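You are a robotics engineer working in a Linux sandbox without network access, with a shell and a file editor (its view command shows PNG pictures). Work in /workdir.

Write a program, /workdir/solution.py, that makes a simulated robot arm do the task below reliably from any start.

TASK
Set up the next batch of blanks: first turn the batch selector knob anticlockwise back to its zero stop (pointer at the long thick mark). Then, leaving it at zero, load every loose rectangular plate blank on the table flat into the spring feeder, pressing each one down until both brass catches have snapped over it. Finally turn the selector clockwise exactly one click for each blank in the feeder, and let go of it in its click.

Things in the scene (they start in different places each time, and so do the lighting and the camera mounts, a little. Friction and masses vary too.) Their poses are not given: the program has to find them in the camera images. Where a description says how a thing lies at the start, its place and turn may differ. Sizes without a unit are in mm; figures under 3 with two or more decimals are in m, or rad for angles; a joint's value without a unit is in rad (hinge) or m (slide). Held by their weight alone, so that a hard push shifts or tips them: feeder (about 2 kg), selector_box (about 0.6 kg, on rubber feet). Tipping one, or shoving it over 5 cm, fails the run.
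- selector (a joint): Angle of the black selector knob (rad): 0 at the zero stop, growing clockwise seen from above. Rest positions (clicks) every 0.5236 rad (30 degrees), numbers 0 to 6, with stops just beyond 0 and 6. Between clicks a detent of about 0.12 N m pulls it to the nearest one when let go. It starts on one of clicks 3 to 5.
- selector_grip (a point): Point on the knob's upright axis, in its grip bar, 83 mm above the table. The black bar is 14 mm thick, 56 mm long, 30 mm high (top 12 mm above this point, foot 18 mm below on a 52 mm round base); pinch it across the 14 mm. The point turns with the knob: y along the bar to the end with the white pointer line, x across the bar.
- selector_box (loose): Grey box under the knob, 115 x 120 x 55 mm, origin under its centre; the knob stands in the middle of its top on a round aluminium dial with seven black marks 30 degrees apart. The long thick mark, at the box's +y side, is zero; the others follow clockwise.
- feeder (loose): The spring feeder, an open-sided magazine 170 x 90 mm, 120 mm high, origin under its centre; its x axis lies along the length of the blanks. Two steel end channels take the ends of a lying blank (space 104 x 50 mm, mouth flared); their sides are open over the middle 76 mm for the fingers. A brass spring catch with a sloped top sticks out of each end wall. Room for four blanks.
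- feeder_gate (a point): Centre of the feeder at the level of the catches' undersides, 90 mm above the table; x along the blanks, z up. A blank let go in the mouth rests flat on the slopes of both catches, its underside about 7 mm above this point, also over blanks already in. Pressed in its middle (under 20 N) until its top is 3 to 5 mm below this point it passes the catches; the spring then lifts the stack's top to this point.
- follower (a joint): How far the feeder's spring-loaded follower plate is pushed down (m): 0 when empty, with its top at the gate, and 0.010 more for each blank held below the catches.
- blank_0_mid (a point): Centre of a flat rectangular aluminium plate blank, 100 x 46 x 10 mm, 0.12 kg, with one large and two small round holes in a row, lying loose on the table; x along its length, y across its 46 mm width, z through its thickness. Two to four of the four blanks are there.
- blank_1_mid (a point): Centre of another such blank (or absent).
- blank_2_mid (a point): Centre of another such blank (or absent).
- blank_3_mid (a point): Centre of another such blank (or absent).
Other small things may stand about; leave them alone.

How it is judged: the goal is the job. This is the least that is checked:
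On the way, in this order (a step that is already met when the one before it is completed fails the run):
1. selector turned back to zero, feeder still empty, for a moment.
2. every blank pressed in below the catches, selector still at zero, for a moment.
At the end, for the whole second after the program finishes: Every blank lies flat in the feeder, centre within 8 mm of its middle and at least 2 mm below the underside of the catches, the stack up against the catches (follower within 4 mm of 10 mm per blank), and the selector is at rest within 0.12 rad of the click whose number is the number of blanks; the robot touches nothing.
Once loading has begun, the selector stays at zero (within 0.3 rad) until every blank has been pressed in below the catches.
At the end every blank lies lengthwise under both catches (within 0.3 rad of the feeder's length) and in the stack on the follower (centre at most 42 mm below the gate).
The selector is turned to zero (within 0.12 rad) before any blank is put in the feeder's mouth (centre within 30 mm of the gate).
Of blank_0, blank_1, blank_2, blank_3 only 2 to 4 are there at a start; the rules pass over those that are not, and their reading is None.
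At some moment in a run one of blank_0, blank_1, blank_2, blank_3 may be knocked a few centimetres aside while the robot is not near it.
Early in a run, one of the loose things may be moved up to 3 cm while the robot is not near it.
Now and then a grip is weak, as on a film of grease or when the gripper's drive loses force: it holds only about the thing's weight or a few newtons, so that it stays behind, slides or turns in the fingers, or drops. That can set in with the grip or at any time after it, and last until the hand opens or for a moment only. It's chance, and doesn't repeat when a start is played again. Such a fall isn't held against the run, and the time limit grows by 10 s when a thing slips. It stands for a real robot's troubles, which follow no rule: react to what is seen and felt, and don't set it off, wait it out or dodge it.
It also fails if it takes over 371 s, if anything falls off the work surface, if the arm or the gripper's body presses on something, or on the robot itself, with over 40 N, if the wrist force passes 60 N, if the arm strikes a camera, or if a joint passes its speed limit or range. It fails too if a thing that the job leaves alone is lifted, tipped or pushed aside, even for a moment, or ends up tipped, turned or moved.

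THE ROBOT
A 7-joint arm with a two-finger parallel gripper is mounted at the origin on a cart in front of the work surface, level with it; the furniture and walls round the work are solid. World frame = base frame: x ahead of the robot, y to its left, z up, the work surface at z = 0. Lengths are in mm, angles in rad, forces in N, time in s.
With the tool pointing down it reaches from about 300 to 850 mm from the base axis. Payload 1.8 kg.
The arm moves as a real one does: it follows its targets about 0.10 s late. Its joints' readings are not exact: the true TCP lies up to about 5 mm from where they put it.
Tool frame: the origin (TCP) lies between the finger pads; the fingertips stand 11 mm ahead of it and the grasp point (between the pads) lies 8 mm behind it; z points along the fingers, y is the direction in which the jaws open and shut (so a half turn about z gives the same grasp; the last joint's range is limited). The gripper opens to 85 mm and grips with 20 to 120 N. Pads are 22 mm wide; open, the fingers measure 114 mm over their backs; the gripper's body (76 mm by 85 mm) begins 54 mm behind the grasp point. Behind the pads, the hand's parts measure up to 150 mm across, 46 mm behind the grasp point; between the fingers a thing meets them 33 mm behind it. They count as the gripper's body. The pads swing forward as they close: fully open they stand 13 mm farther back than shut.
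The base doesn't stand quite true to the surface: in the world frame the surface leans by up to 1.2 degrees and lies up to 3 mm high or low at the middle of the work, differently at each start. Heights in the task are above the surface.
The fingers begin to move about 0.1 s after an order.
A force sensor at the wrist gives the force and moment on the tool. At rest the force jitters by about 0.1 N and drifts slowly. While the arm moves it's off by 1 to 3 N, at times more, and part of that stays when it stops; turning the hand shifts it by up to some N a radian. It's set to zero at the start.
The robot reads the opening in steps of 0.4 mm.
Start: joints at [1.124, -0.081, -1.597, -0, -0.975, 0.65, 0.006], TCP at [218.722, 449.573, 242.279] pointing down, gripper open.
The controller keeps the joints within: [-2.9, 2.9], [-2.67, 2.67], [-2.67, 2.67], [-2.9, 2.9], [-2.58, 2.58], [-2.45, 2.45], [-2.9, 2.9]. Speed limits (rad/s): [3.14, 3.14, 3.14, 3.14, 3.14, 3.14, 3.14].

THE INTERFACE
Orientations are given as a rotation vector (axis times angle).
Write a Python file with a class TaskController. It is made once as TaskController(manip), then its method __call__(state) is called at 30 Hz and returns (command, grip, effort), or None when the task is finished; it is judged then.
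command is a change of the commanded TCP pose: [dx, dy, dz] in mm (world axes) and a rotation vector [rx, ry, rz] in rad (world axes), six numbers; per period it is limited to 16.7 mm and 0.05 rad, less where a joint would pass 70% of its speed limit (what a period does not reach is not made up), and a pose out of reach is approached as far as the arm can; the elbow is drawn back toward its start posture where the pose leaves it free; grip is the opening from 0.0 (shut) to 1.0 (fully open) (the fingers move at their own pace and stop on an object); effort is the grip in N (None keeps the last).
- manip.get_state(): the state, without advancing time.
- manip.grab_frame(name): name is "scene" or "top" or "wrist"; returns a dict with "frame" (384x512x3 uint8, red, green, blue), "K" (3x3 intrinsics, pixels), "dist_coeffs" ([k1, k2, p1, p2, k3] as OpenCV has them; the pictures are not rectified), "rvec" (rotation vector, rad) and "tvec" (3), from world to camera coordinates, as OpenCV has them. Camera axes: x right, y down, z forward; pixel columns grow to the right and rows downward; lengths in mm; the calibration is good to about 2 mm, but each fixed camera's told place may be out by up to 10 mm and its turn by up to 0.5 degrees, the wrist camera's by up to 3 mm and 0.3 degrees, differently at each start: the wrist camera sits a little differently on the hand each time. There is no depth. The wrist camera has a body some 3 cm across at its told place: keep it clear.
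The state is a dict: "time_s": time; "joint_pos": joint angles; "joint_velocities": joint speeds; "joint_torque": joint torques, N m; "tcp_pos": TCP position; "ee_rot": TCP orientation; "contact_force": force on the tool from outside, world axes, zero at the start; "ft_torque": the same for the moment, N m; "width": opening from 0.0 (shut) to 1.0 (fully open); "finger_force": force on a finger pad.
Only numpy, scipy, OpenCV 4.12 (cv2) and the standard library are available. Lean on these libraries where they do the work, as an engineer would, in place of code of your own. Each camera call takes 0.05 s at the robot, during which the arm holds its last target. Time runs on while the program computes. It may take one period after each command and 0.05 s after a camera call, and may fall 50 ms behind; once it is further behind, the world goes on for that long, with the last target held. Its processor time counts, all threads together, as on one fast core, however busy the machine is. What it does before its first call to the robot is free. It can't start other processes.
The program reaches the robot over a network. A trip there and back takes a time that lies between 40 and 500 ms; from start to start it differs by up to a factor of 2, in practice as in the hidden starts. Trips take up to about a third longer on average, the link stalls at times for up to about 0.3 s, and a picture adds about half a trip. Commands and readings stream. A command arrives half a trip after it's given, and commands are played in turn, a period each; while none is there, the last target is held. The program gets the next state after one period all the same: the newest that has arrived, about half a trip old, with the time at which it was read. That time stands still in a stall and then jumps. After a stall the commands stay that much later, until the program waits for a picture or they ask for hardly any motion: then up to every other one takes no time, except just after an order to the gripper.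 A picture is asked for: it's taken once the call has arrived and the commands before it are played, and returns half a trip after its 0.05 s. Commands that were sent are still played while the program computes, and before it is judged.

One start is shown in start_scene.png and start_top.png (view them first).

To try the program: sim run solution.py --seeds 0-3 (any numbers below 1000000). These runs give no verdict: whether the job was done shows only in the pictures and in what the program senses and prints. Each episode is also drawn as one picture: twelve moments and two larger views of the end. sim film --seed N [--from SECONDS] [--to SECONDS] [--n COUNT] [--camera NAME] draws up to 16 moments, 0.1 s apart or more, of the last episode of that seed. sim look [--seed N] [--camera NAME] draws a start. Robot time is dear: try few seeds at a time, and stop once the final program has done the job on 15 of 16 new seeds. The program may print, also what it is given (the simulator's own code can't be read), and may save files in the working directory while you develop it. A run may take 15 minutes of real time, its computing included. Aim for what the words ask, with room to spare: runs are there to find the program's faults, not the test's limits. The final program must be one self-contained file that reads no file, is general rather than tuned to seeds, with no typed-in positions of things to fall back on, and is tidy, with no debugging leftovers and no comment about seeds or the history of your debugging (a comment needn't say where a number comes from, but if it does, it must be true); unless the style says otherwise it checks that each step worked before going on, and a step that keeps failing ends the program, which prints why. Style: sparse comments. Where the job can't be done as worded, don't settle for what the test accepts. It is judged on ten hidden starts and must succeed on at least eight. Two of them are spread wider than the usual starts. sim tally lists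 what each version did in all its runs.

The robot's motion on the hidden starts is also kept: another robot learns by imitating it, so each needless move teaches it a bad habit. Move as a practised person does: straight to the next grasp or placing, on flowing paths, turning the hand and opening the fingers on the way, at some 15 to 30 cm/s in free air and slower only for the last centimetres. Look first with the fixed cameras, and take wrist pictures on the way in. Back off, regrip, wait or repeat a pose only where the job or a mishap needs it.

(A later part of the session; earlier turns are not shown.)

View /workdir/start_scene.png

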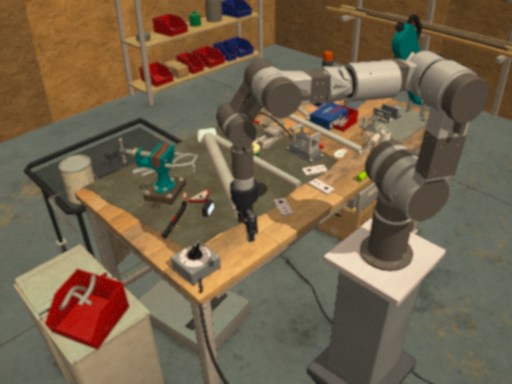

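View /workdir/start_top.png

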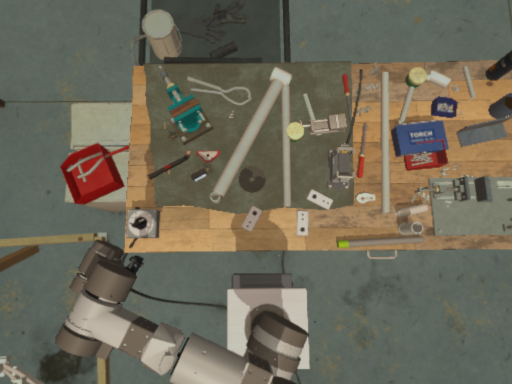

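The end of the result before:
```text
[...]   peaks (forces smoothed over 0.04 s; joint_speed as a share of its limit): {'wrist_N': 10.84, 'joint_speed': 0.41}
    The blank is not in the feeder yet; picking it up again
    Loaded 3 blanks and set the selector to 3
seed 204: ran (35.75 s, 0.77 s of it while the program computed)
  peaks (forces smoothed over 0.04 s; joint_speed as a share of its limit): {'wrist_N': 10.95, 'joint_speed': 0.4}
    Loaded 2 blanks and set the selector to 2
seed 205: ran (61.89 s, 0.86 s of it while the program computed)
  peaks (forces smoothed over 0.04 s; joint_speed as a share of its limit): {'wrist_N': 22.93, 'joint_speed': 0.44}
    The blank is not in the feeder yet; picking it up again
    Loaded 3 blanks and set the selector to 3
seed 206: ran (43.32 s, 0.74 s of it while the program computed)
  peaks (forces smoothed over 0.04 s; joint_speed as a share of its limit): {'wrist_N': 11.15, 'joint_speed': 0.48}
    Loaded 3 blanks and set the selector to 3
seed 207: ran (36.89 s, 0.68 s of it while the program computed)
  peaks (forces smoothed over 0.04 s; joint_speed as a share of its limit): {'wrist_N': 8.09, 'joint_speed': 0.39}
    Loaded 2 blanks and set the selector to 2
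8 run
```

```bash
cd /workdir && md5sum solution.py && sim run solution.py --seeds 208-215 2>&1 | tail -60
```

```text
f4df7e4a8b3d4ff11609ecc5c570dc93  solution.py
seed 208: ran (55.54 s, 1.13 s of it while the program computed)
  peaks (forces smoothed over 0.04 s; joint_speed as a share of its limit): {'wrist_N': 8.31, 'joint_speed': 0.39}
  printed:
    Loaded 4 blanks and set the selector to 4
seed 209: ran (42.08 s, 0.9 s of it while the program computed)
  peaks (forces smoothed over 0.04 s; joint_speed as a share of its limit): {'wrist_N': 8.11, 'joint_speed': 0.43}
  printed:
    Loaded 3 blanks and set the selector to 3
seed 210: ran (56.73 s, 0.99 s of it while the program computed)
  peaks (forces smoothed over 0.04 s; joint_speed as a share of its limit): {'wrist_N': 7.84, 'joint_speed': 0.45}
  printed:
    Loaded 4 blanks and set the selector to 4
seed 211: ran (51.93 s, 0.93 s of it while the program computed)
  peaks (forces smoothed over 0.04 s; joint_speed as a share of its limit): {'wrist_N': 8.48, 'joint_speed': 0.51}
  printed:
    Loaded 4 blanks and set the selector to 4
seed 212: ran (54.36 s, 0.62 s of it while the program computed)
  peaks (forces smoothed over 0.04 s; joint_speed as a share of its limit): {'wrist_N': 10.85, 'joint_speed': 0.39}
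  printed:
    Loaded 4 blanks and set the selector to 4
seed 213: ran (35.49 s, 0.71 s of it while the program computed)
  peaks (forces smoothed over 0.04 s; joint_speed as a share of its limit): {'wrist_N': 8.96, 'joint_speed': 0.39}
  printed:
    Loaded 2 blanks and set the selector to 2
seed 214: ran (35.56 s, 1.07 s of it while the program computed)
  peaks (forces smoothed over 0.04 s; joint_speed as a share of its limit): {'wrist_N': 8.57, 'joint_speed': 0.39}
  printed:
    Loaded 2 blanks and set the selector to 2
seed 215: ran (43.73 s, 1.01 s of it while the program computed)
  peaks (forces smoothed over 0.04 s; joint_speed as a share of its limit): {'wrist_N': 8.25, 'joint_speed': 0.39}
  printed:
    The blank is not in the feeder yet; picking it up again
    The blank is not in the feeder yet; picking it up again
    Loaded 2 blanks and set the selector to 2
seed 208 drawn, picture: /workdir/pics/film_65_208.png
seed 209 drawn, picture: /workdir/pics/film_65_209.png
seed 210 drawn, picture: /workdir/pics/film_65_210.png
seed 211 drawn, picture: /workdir/pics/film_65_211.png
seed 212 drawn, picture: /workdir/pics/film_65_212.png
seed 213 drawn, picture: /workdir/pics/film_65_213.png
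seed 214 drawn, picture: /workdir/pics/film_65_214.png
seed 215 drawn, picture: /workdir/pics/film_65_215.png
8 run
```

```bash
cd /workdir && ls pics | grep -E '_2(0|1)[0-9].png' ; sim tally | tail -20
```

View /workdir/pics/film_65_215.png

```text
film_57_200.png
film_57_201.png
film_57_202.png
film_57_203.png
film_57_204.png
film_57_205.png
film_57_206.png
film_57_207.png
film_65_208.png
film_65_209.png
film_65_210.png
film_65_211.png
film_65_212.png
film_65_213.png
film_65_214.png
film_65_215.png
versions 1-2: 2 runs
version 3, probe1.py: 1 runs, on seeds 0; peak wrist force 30 N, highest fall 0 mm, largest shift of a thing to be left alone 0 mm
version 4, probe0.py: 19 runs, on seeds 1-19; peak wrist force 1 N, highest fall 0 mm, largest shift of a thing to be left alone 0 mm
version 5, dev.py: 1 runs, on seeds 0; peak wrist force 8 N, highest fall 0 mm, largest shift of a thing to be left alone 0 mm
version 6, dev.py: 3 runs, on seeds 0-2; peak wrist force 13 N, highest fall 0 mm, largest shift of a thing to be left alone 0 mm
version 7, dev.py: 8 runs, on seeds 3-10; peak wrist force 37 N, highest fall 0 mm, largest shift of a thing to be left alone 0 mm
version 8, drop.py: 2 runs, on seeds 11-12; peak wrist force 23 N, highest fall 97 mm, largest shift of a thing to be left alone 30 mm
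version 9, drop.py: 2 runs, on seeds 16-17; peak wrist force 9 N, highest fall 58 mm, largest shift of a thing to be left alone 0 mm
version 10, drop.py: 1 runs, on seeds 18; peak wrist force 14 N, highest fall 28 mm, largest shift of a thing to be left alone 0 mm
version 11, solution.py: 8 runs, on seeds 100-107; peak wrist force 62 N, highest fall 0 mm, largest shift of a thing to be left alone 0 mm
version 12, dev5.py: 1 runs, on seeds 100; peak wrist force 62 N, highest fall 0 mm, largest shift of a thing to be left alone 0 mm
version 13, dev.py: 1 runs, on seeds 100; peak wrist force 14 N, highest fall 0 mm, largest shift of a thing to be left alone 0 mm
version 14, solution.py as it stands: 16 runs, on seeds 200-215; peak wrist force 23 N, highest fall 0 mm, largest shift of a thing to be left alone 0 mm
```

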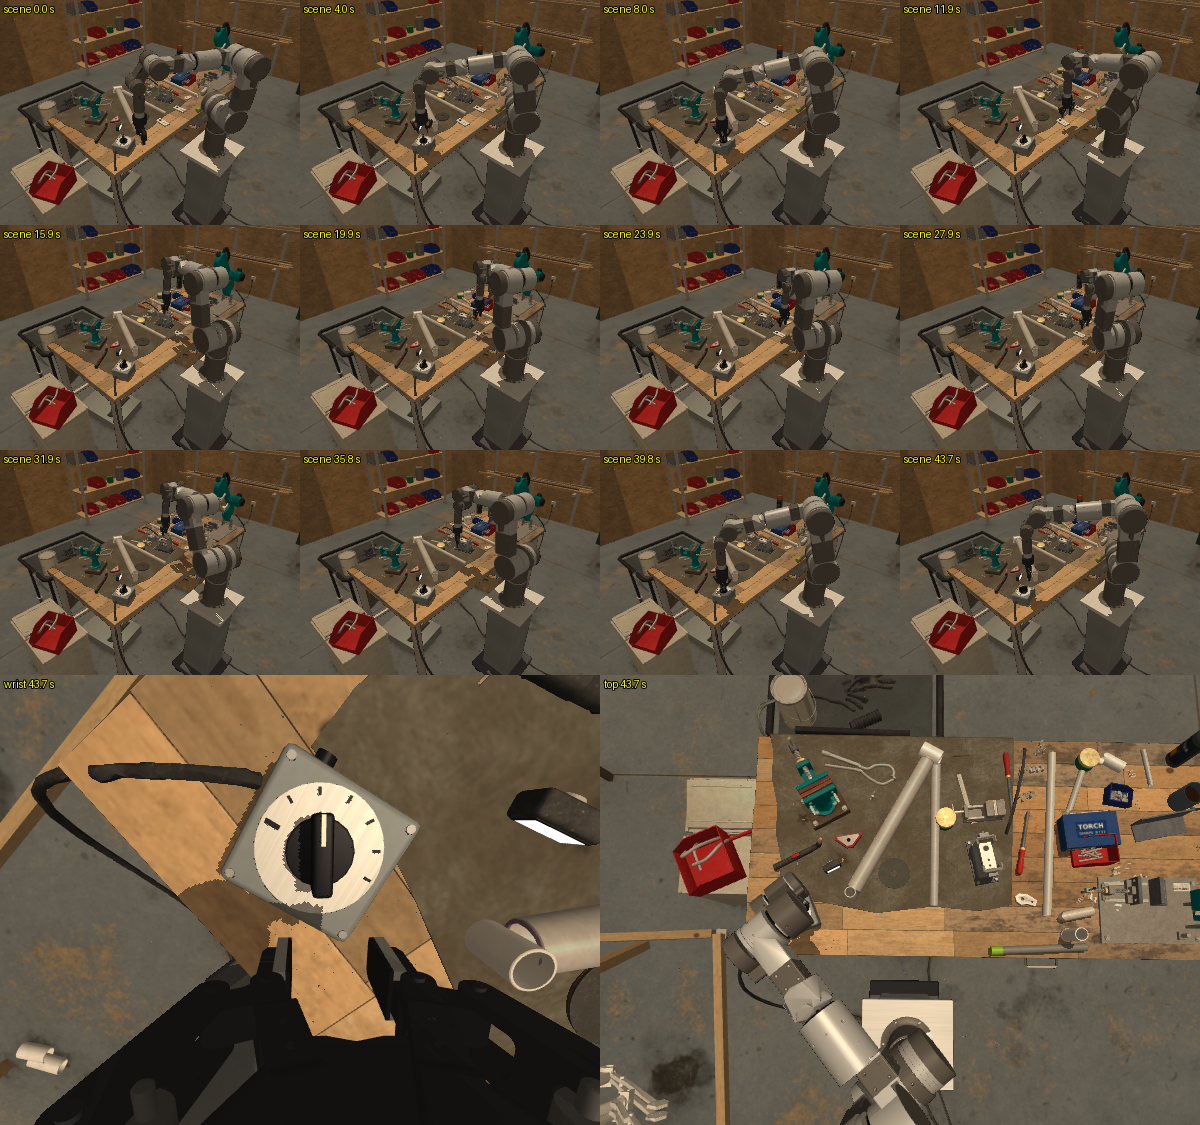

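```bash
cd /workdir && python3 - <<'E'
import cv2,glob,numpy as np
fs=sorted(glob.glob('pics/film_*_2[01][0-9].png'),key=lambda s:s[-7:])
for k in range(4):
    rows=[]
    for f in fs[4*k:4*k+4]:
        im=cv2.imread(f)[675:]
        w=im[30:330,160:470]
        t=cv2.resize(im[90:320,760:1160],None,fx=300/230,fy=300/230,interpolation=cv2.INTER_CUBIC)[:300]
        r=np.hstack([w,t]).copy(); cv2.putText(r,f[-7:-4],(5,25),0,0.9,(0,255,255),2); rows.append(r)
    cv2.imwrite(f'end{k}.png',np.vstack([np.hstack(rows[:2]),np.hstack(rows[2:])]))
a=[cv2.imread(f'end{k}.png') for k in range(4)]
cv2.imwrite('endA.png',np.vstack(a[:2]));cv2.imwrite('endB.png',np.vstack(a[2:]))
E
grep -rh -A6 "^seed 20[0-7]: ran" /tmp/bash_jobs.*/*/stdout 2>/dev/null | grep -E "^seed 20.: ran|Loaded|blank" | head -40
```

View /workdir/endA.png

View /workdir/endB.png

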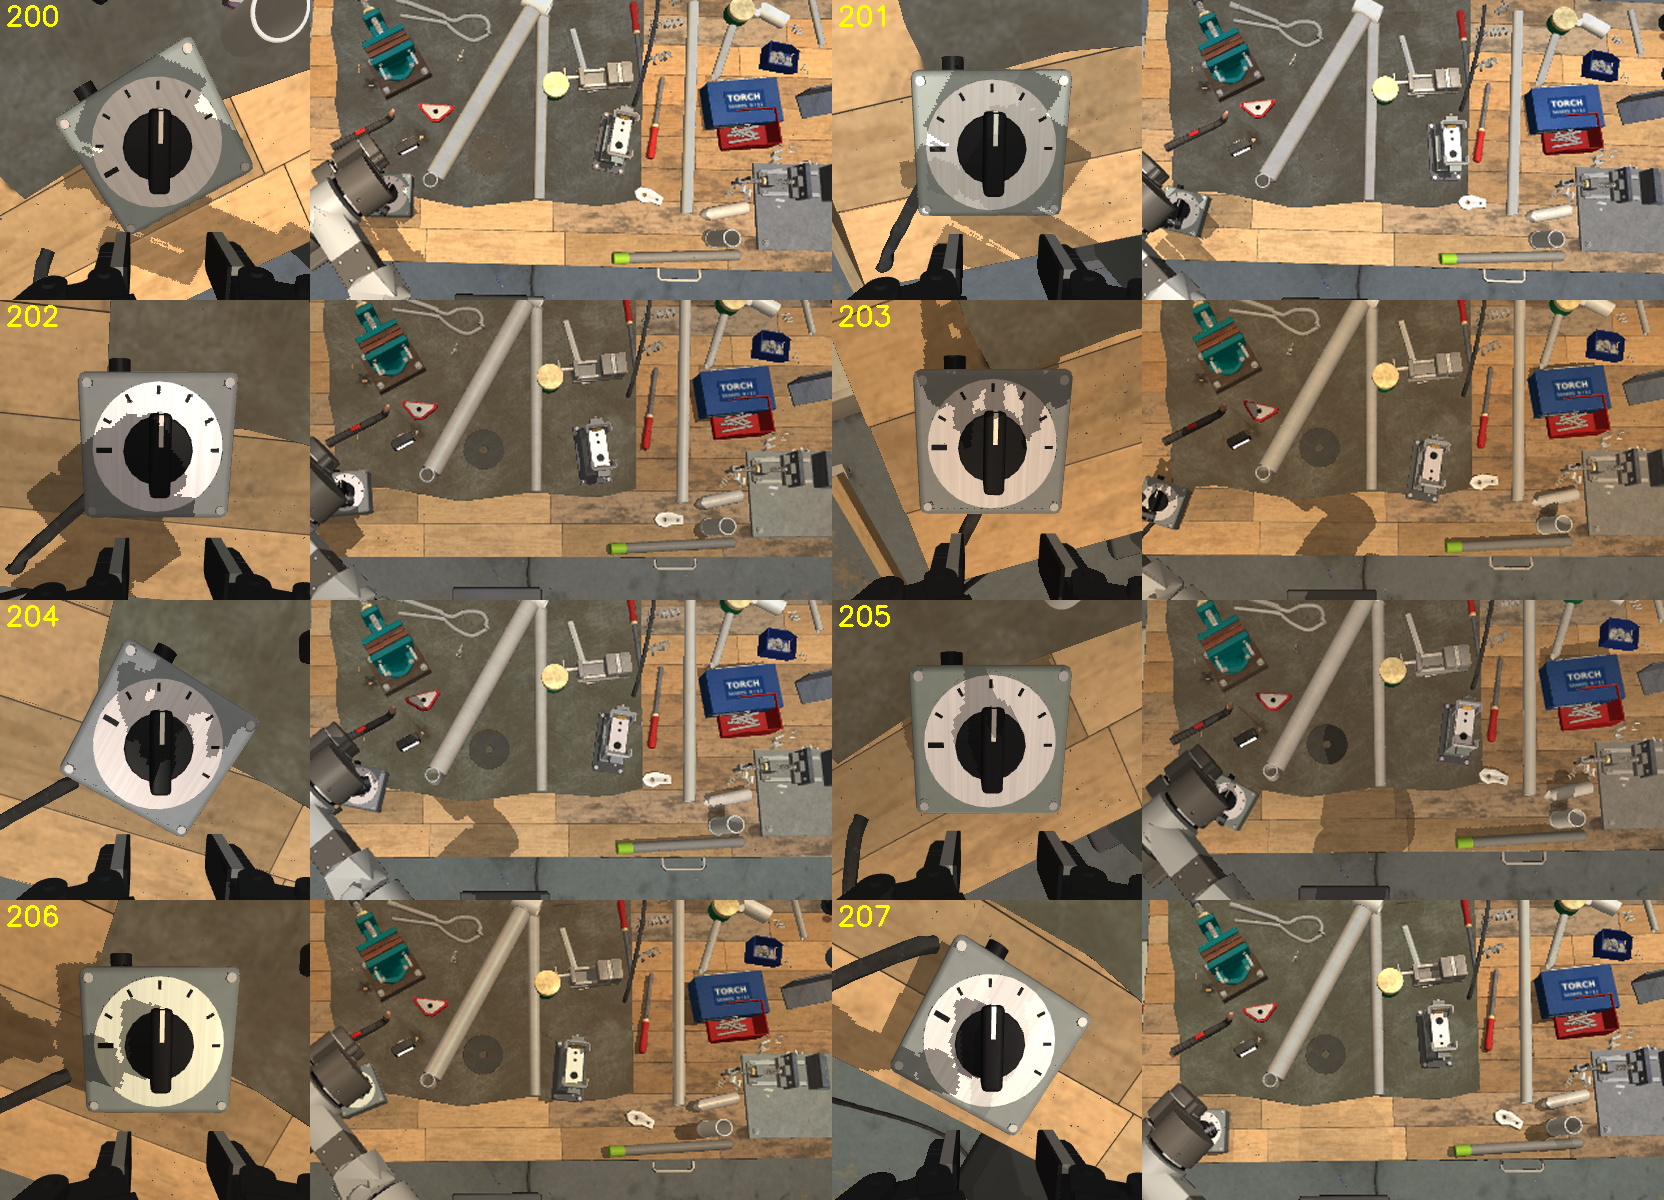

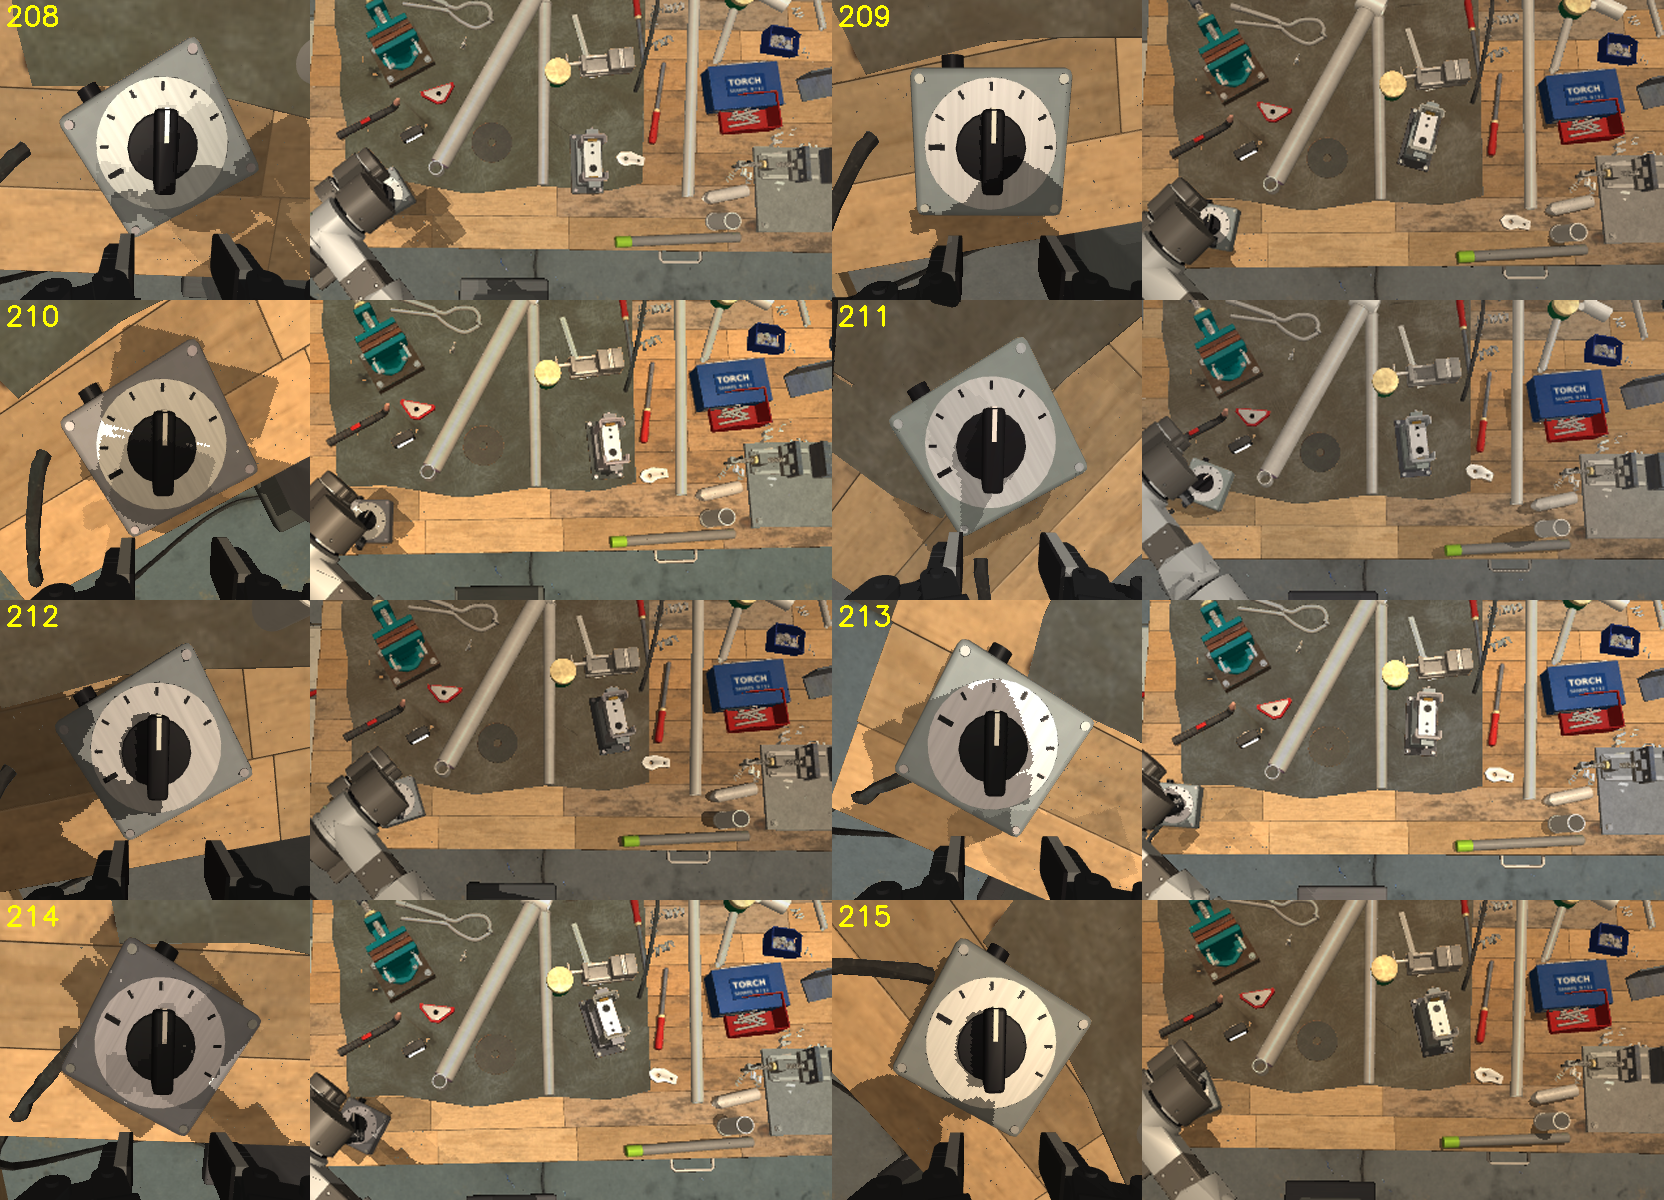

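```bash
cd /workdir && for s in $(seq 200 215); do sim look --seed $s --camera top; done > looks.txt 2>&1; head -3 looks.txt; python3 - <<'E'
import re,cv2,numpy as np
fs=re.findall(r'/workdir/\S+\.png',open('looks.txt').read())
T=[]
for s,f in zip(range(200,216),fs):
    im=cv2.imread(f);h,w=im.shape[:2]
    c=cv2.resize(im[int(.28*h):int(.68*h),int(.25*w):int(.85*w)],(440,220),interpolation=cv2.INTER_CUBIC)
    cv2.putText(c,str(s),(5,25),0,0.8,(0,255,255),2);T.append(c)
cv2.imwrite('starts.png',np.vstack([np.hstack(T[i:i+4]) for i in range(0,16,4)]))
E
md5sum solution.py; grep -nE "open\(|pickle|seed|np\.load|imwrite" solution.py
```

View /workdir/starts.png

```text
picture: /workdir/pics/look_9.png
picture: /workdir/pics/look_10.png
picture: /workdir/pics/look_11.png
f4df7e4a8b3d4ff11609ecc5c570dc93  solution.py
```

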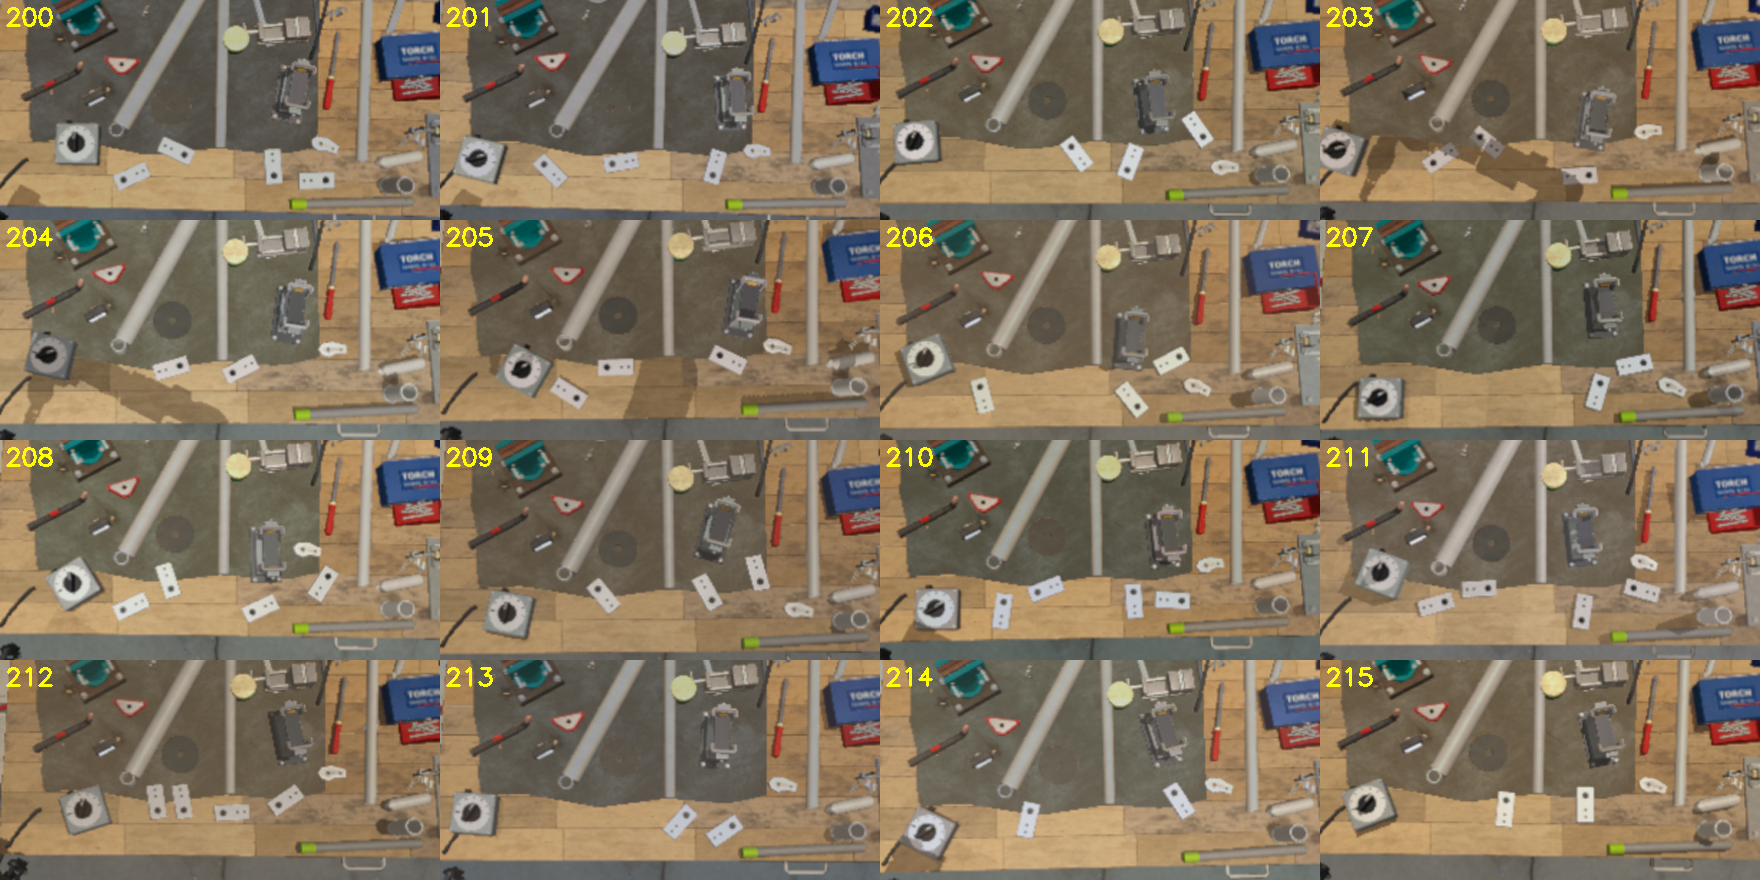

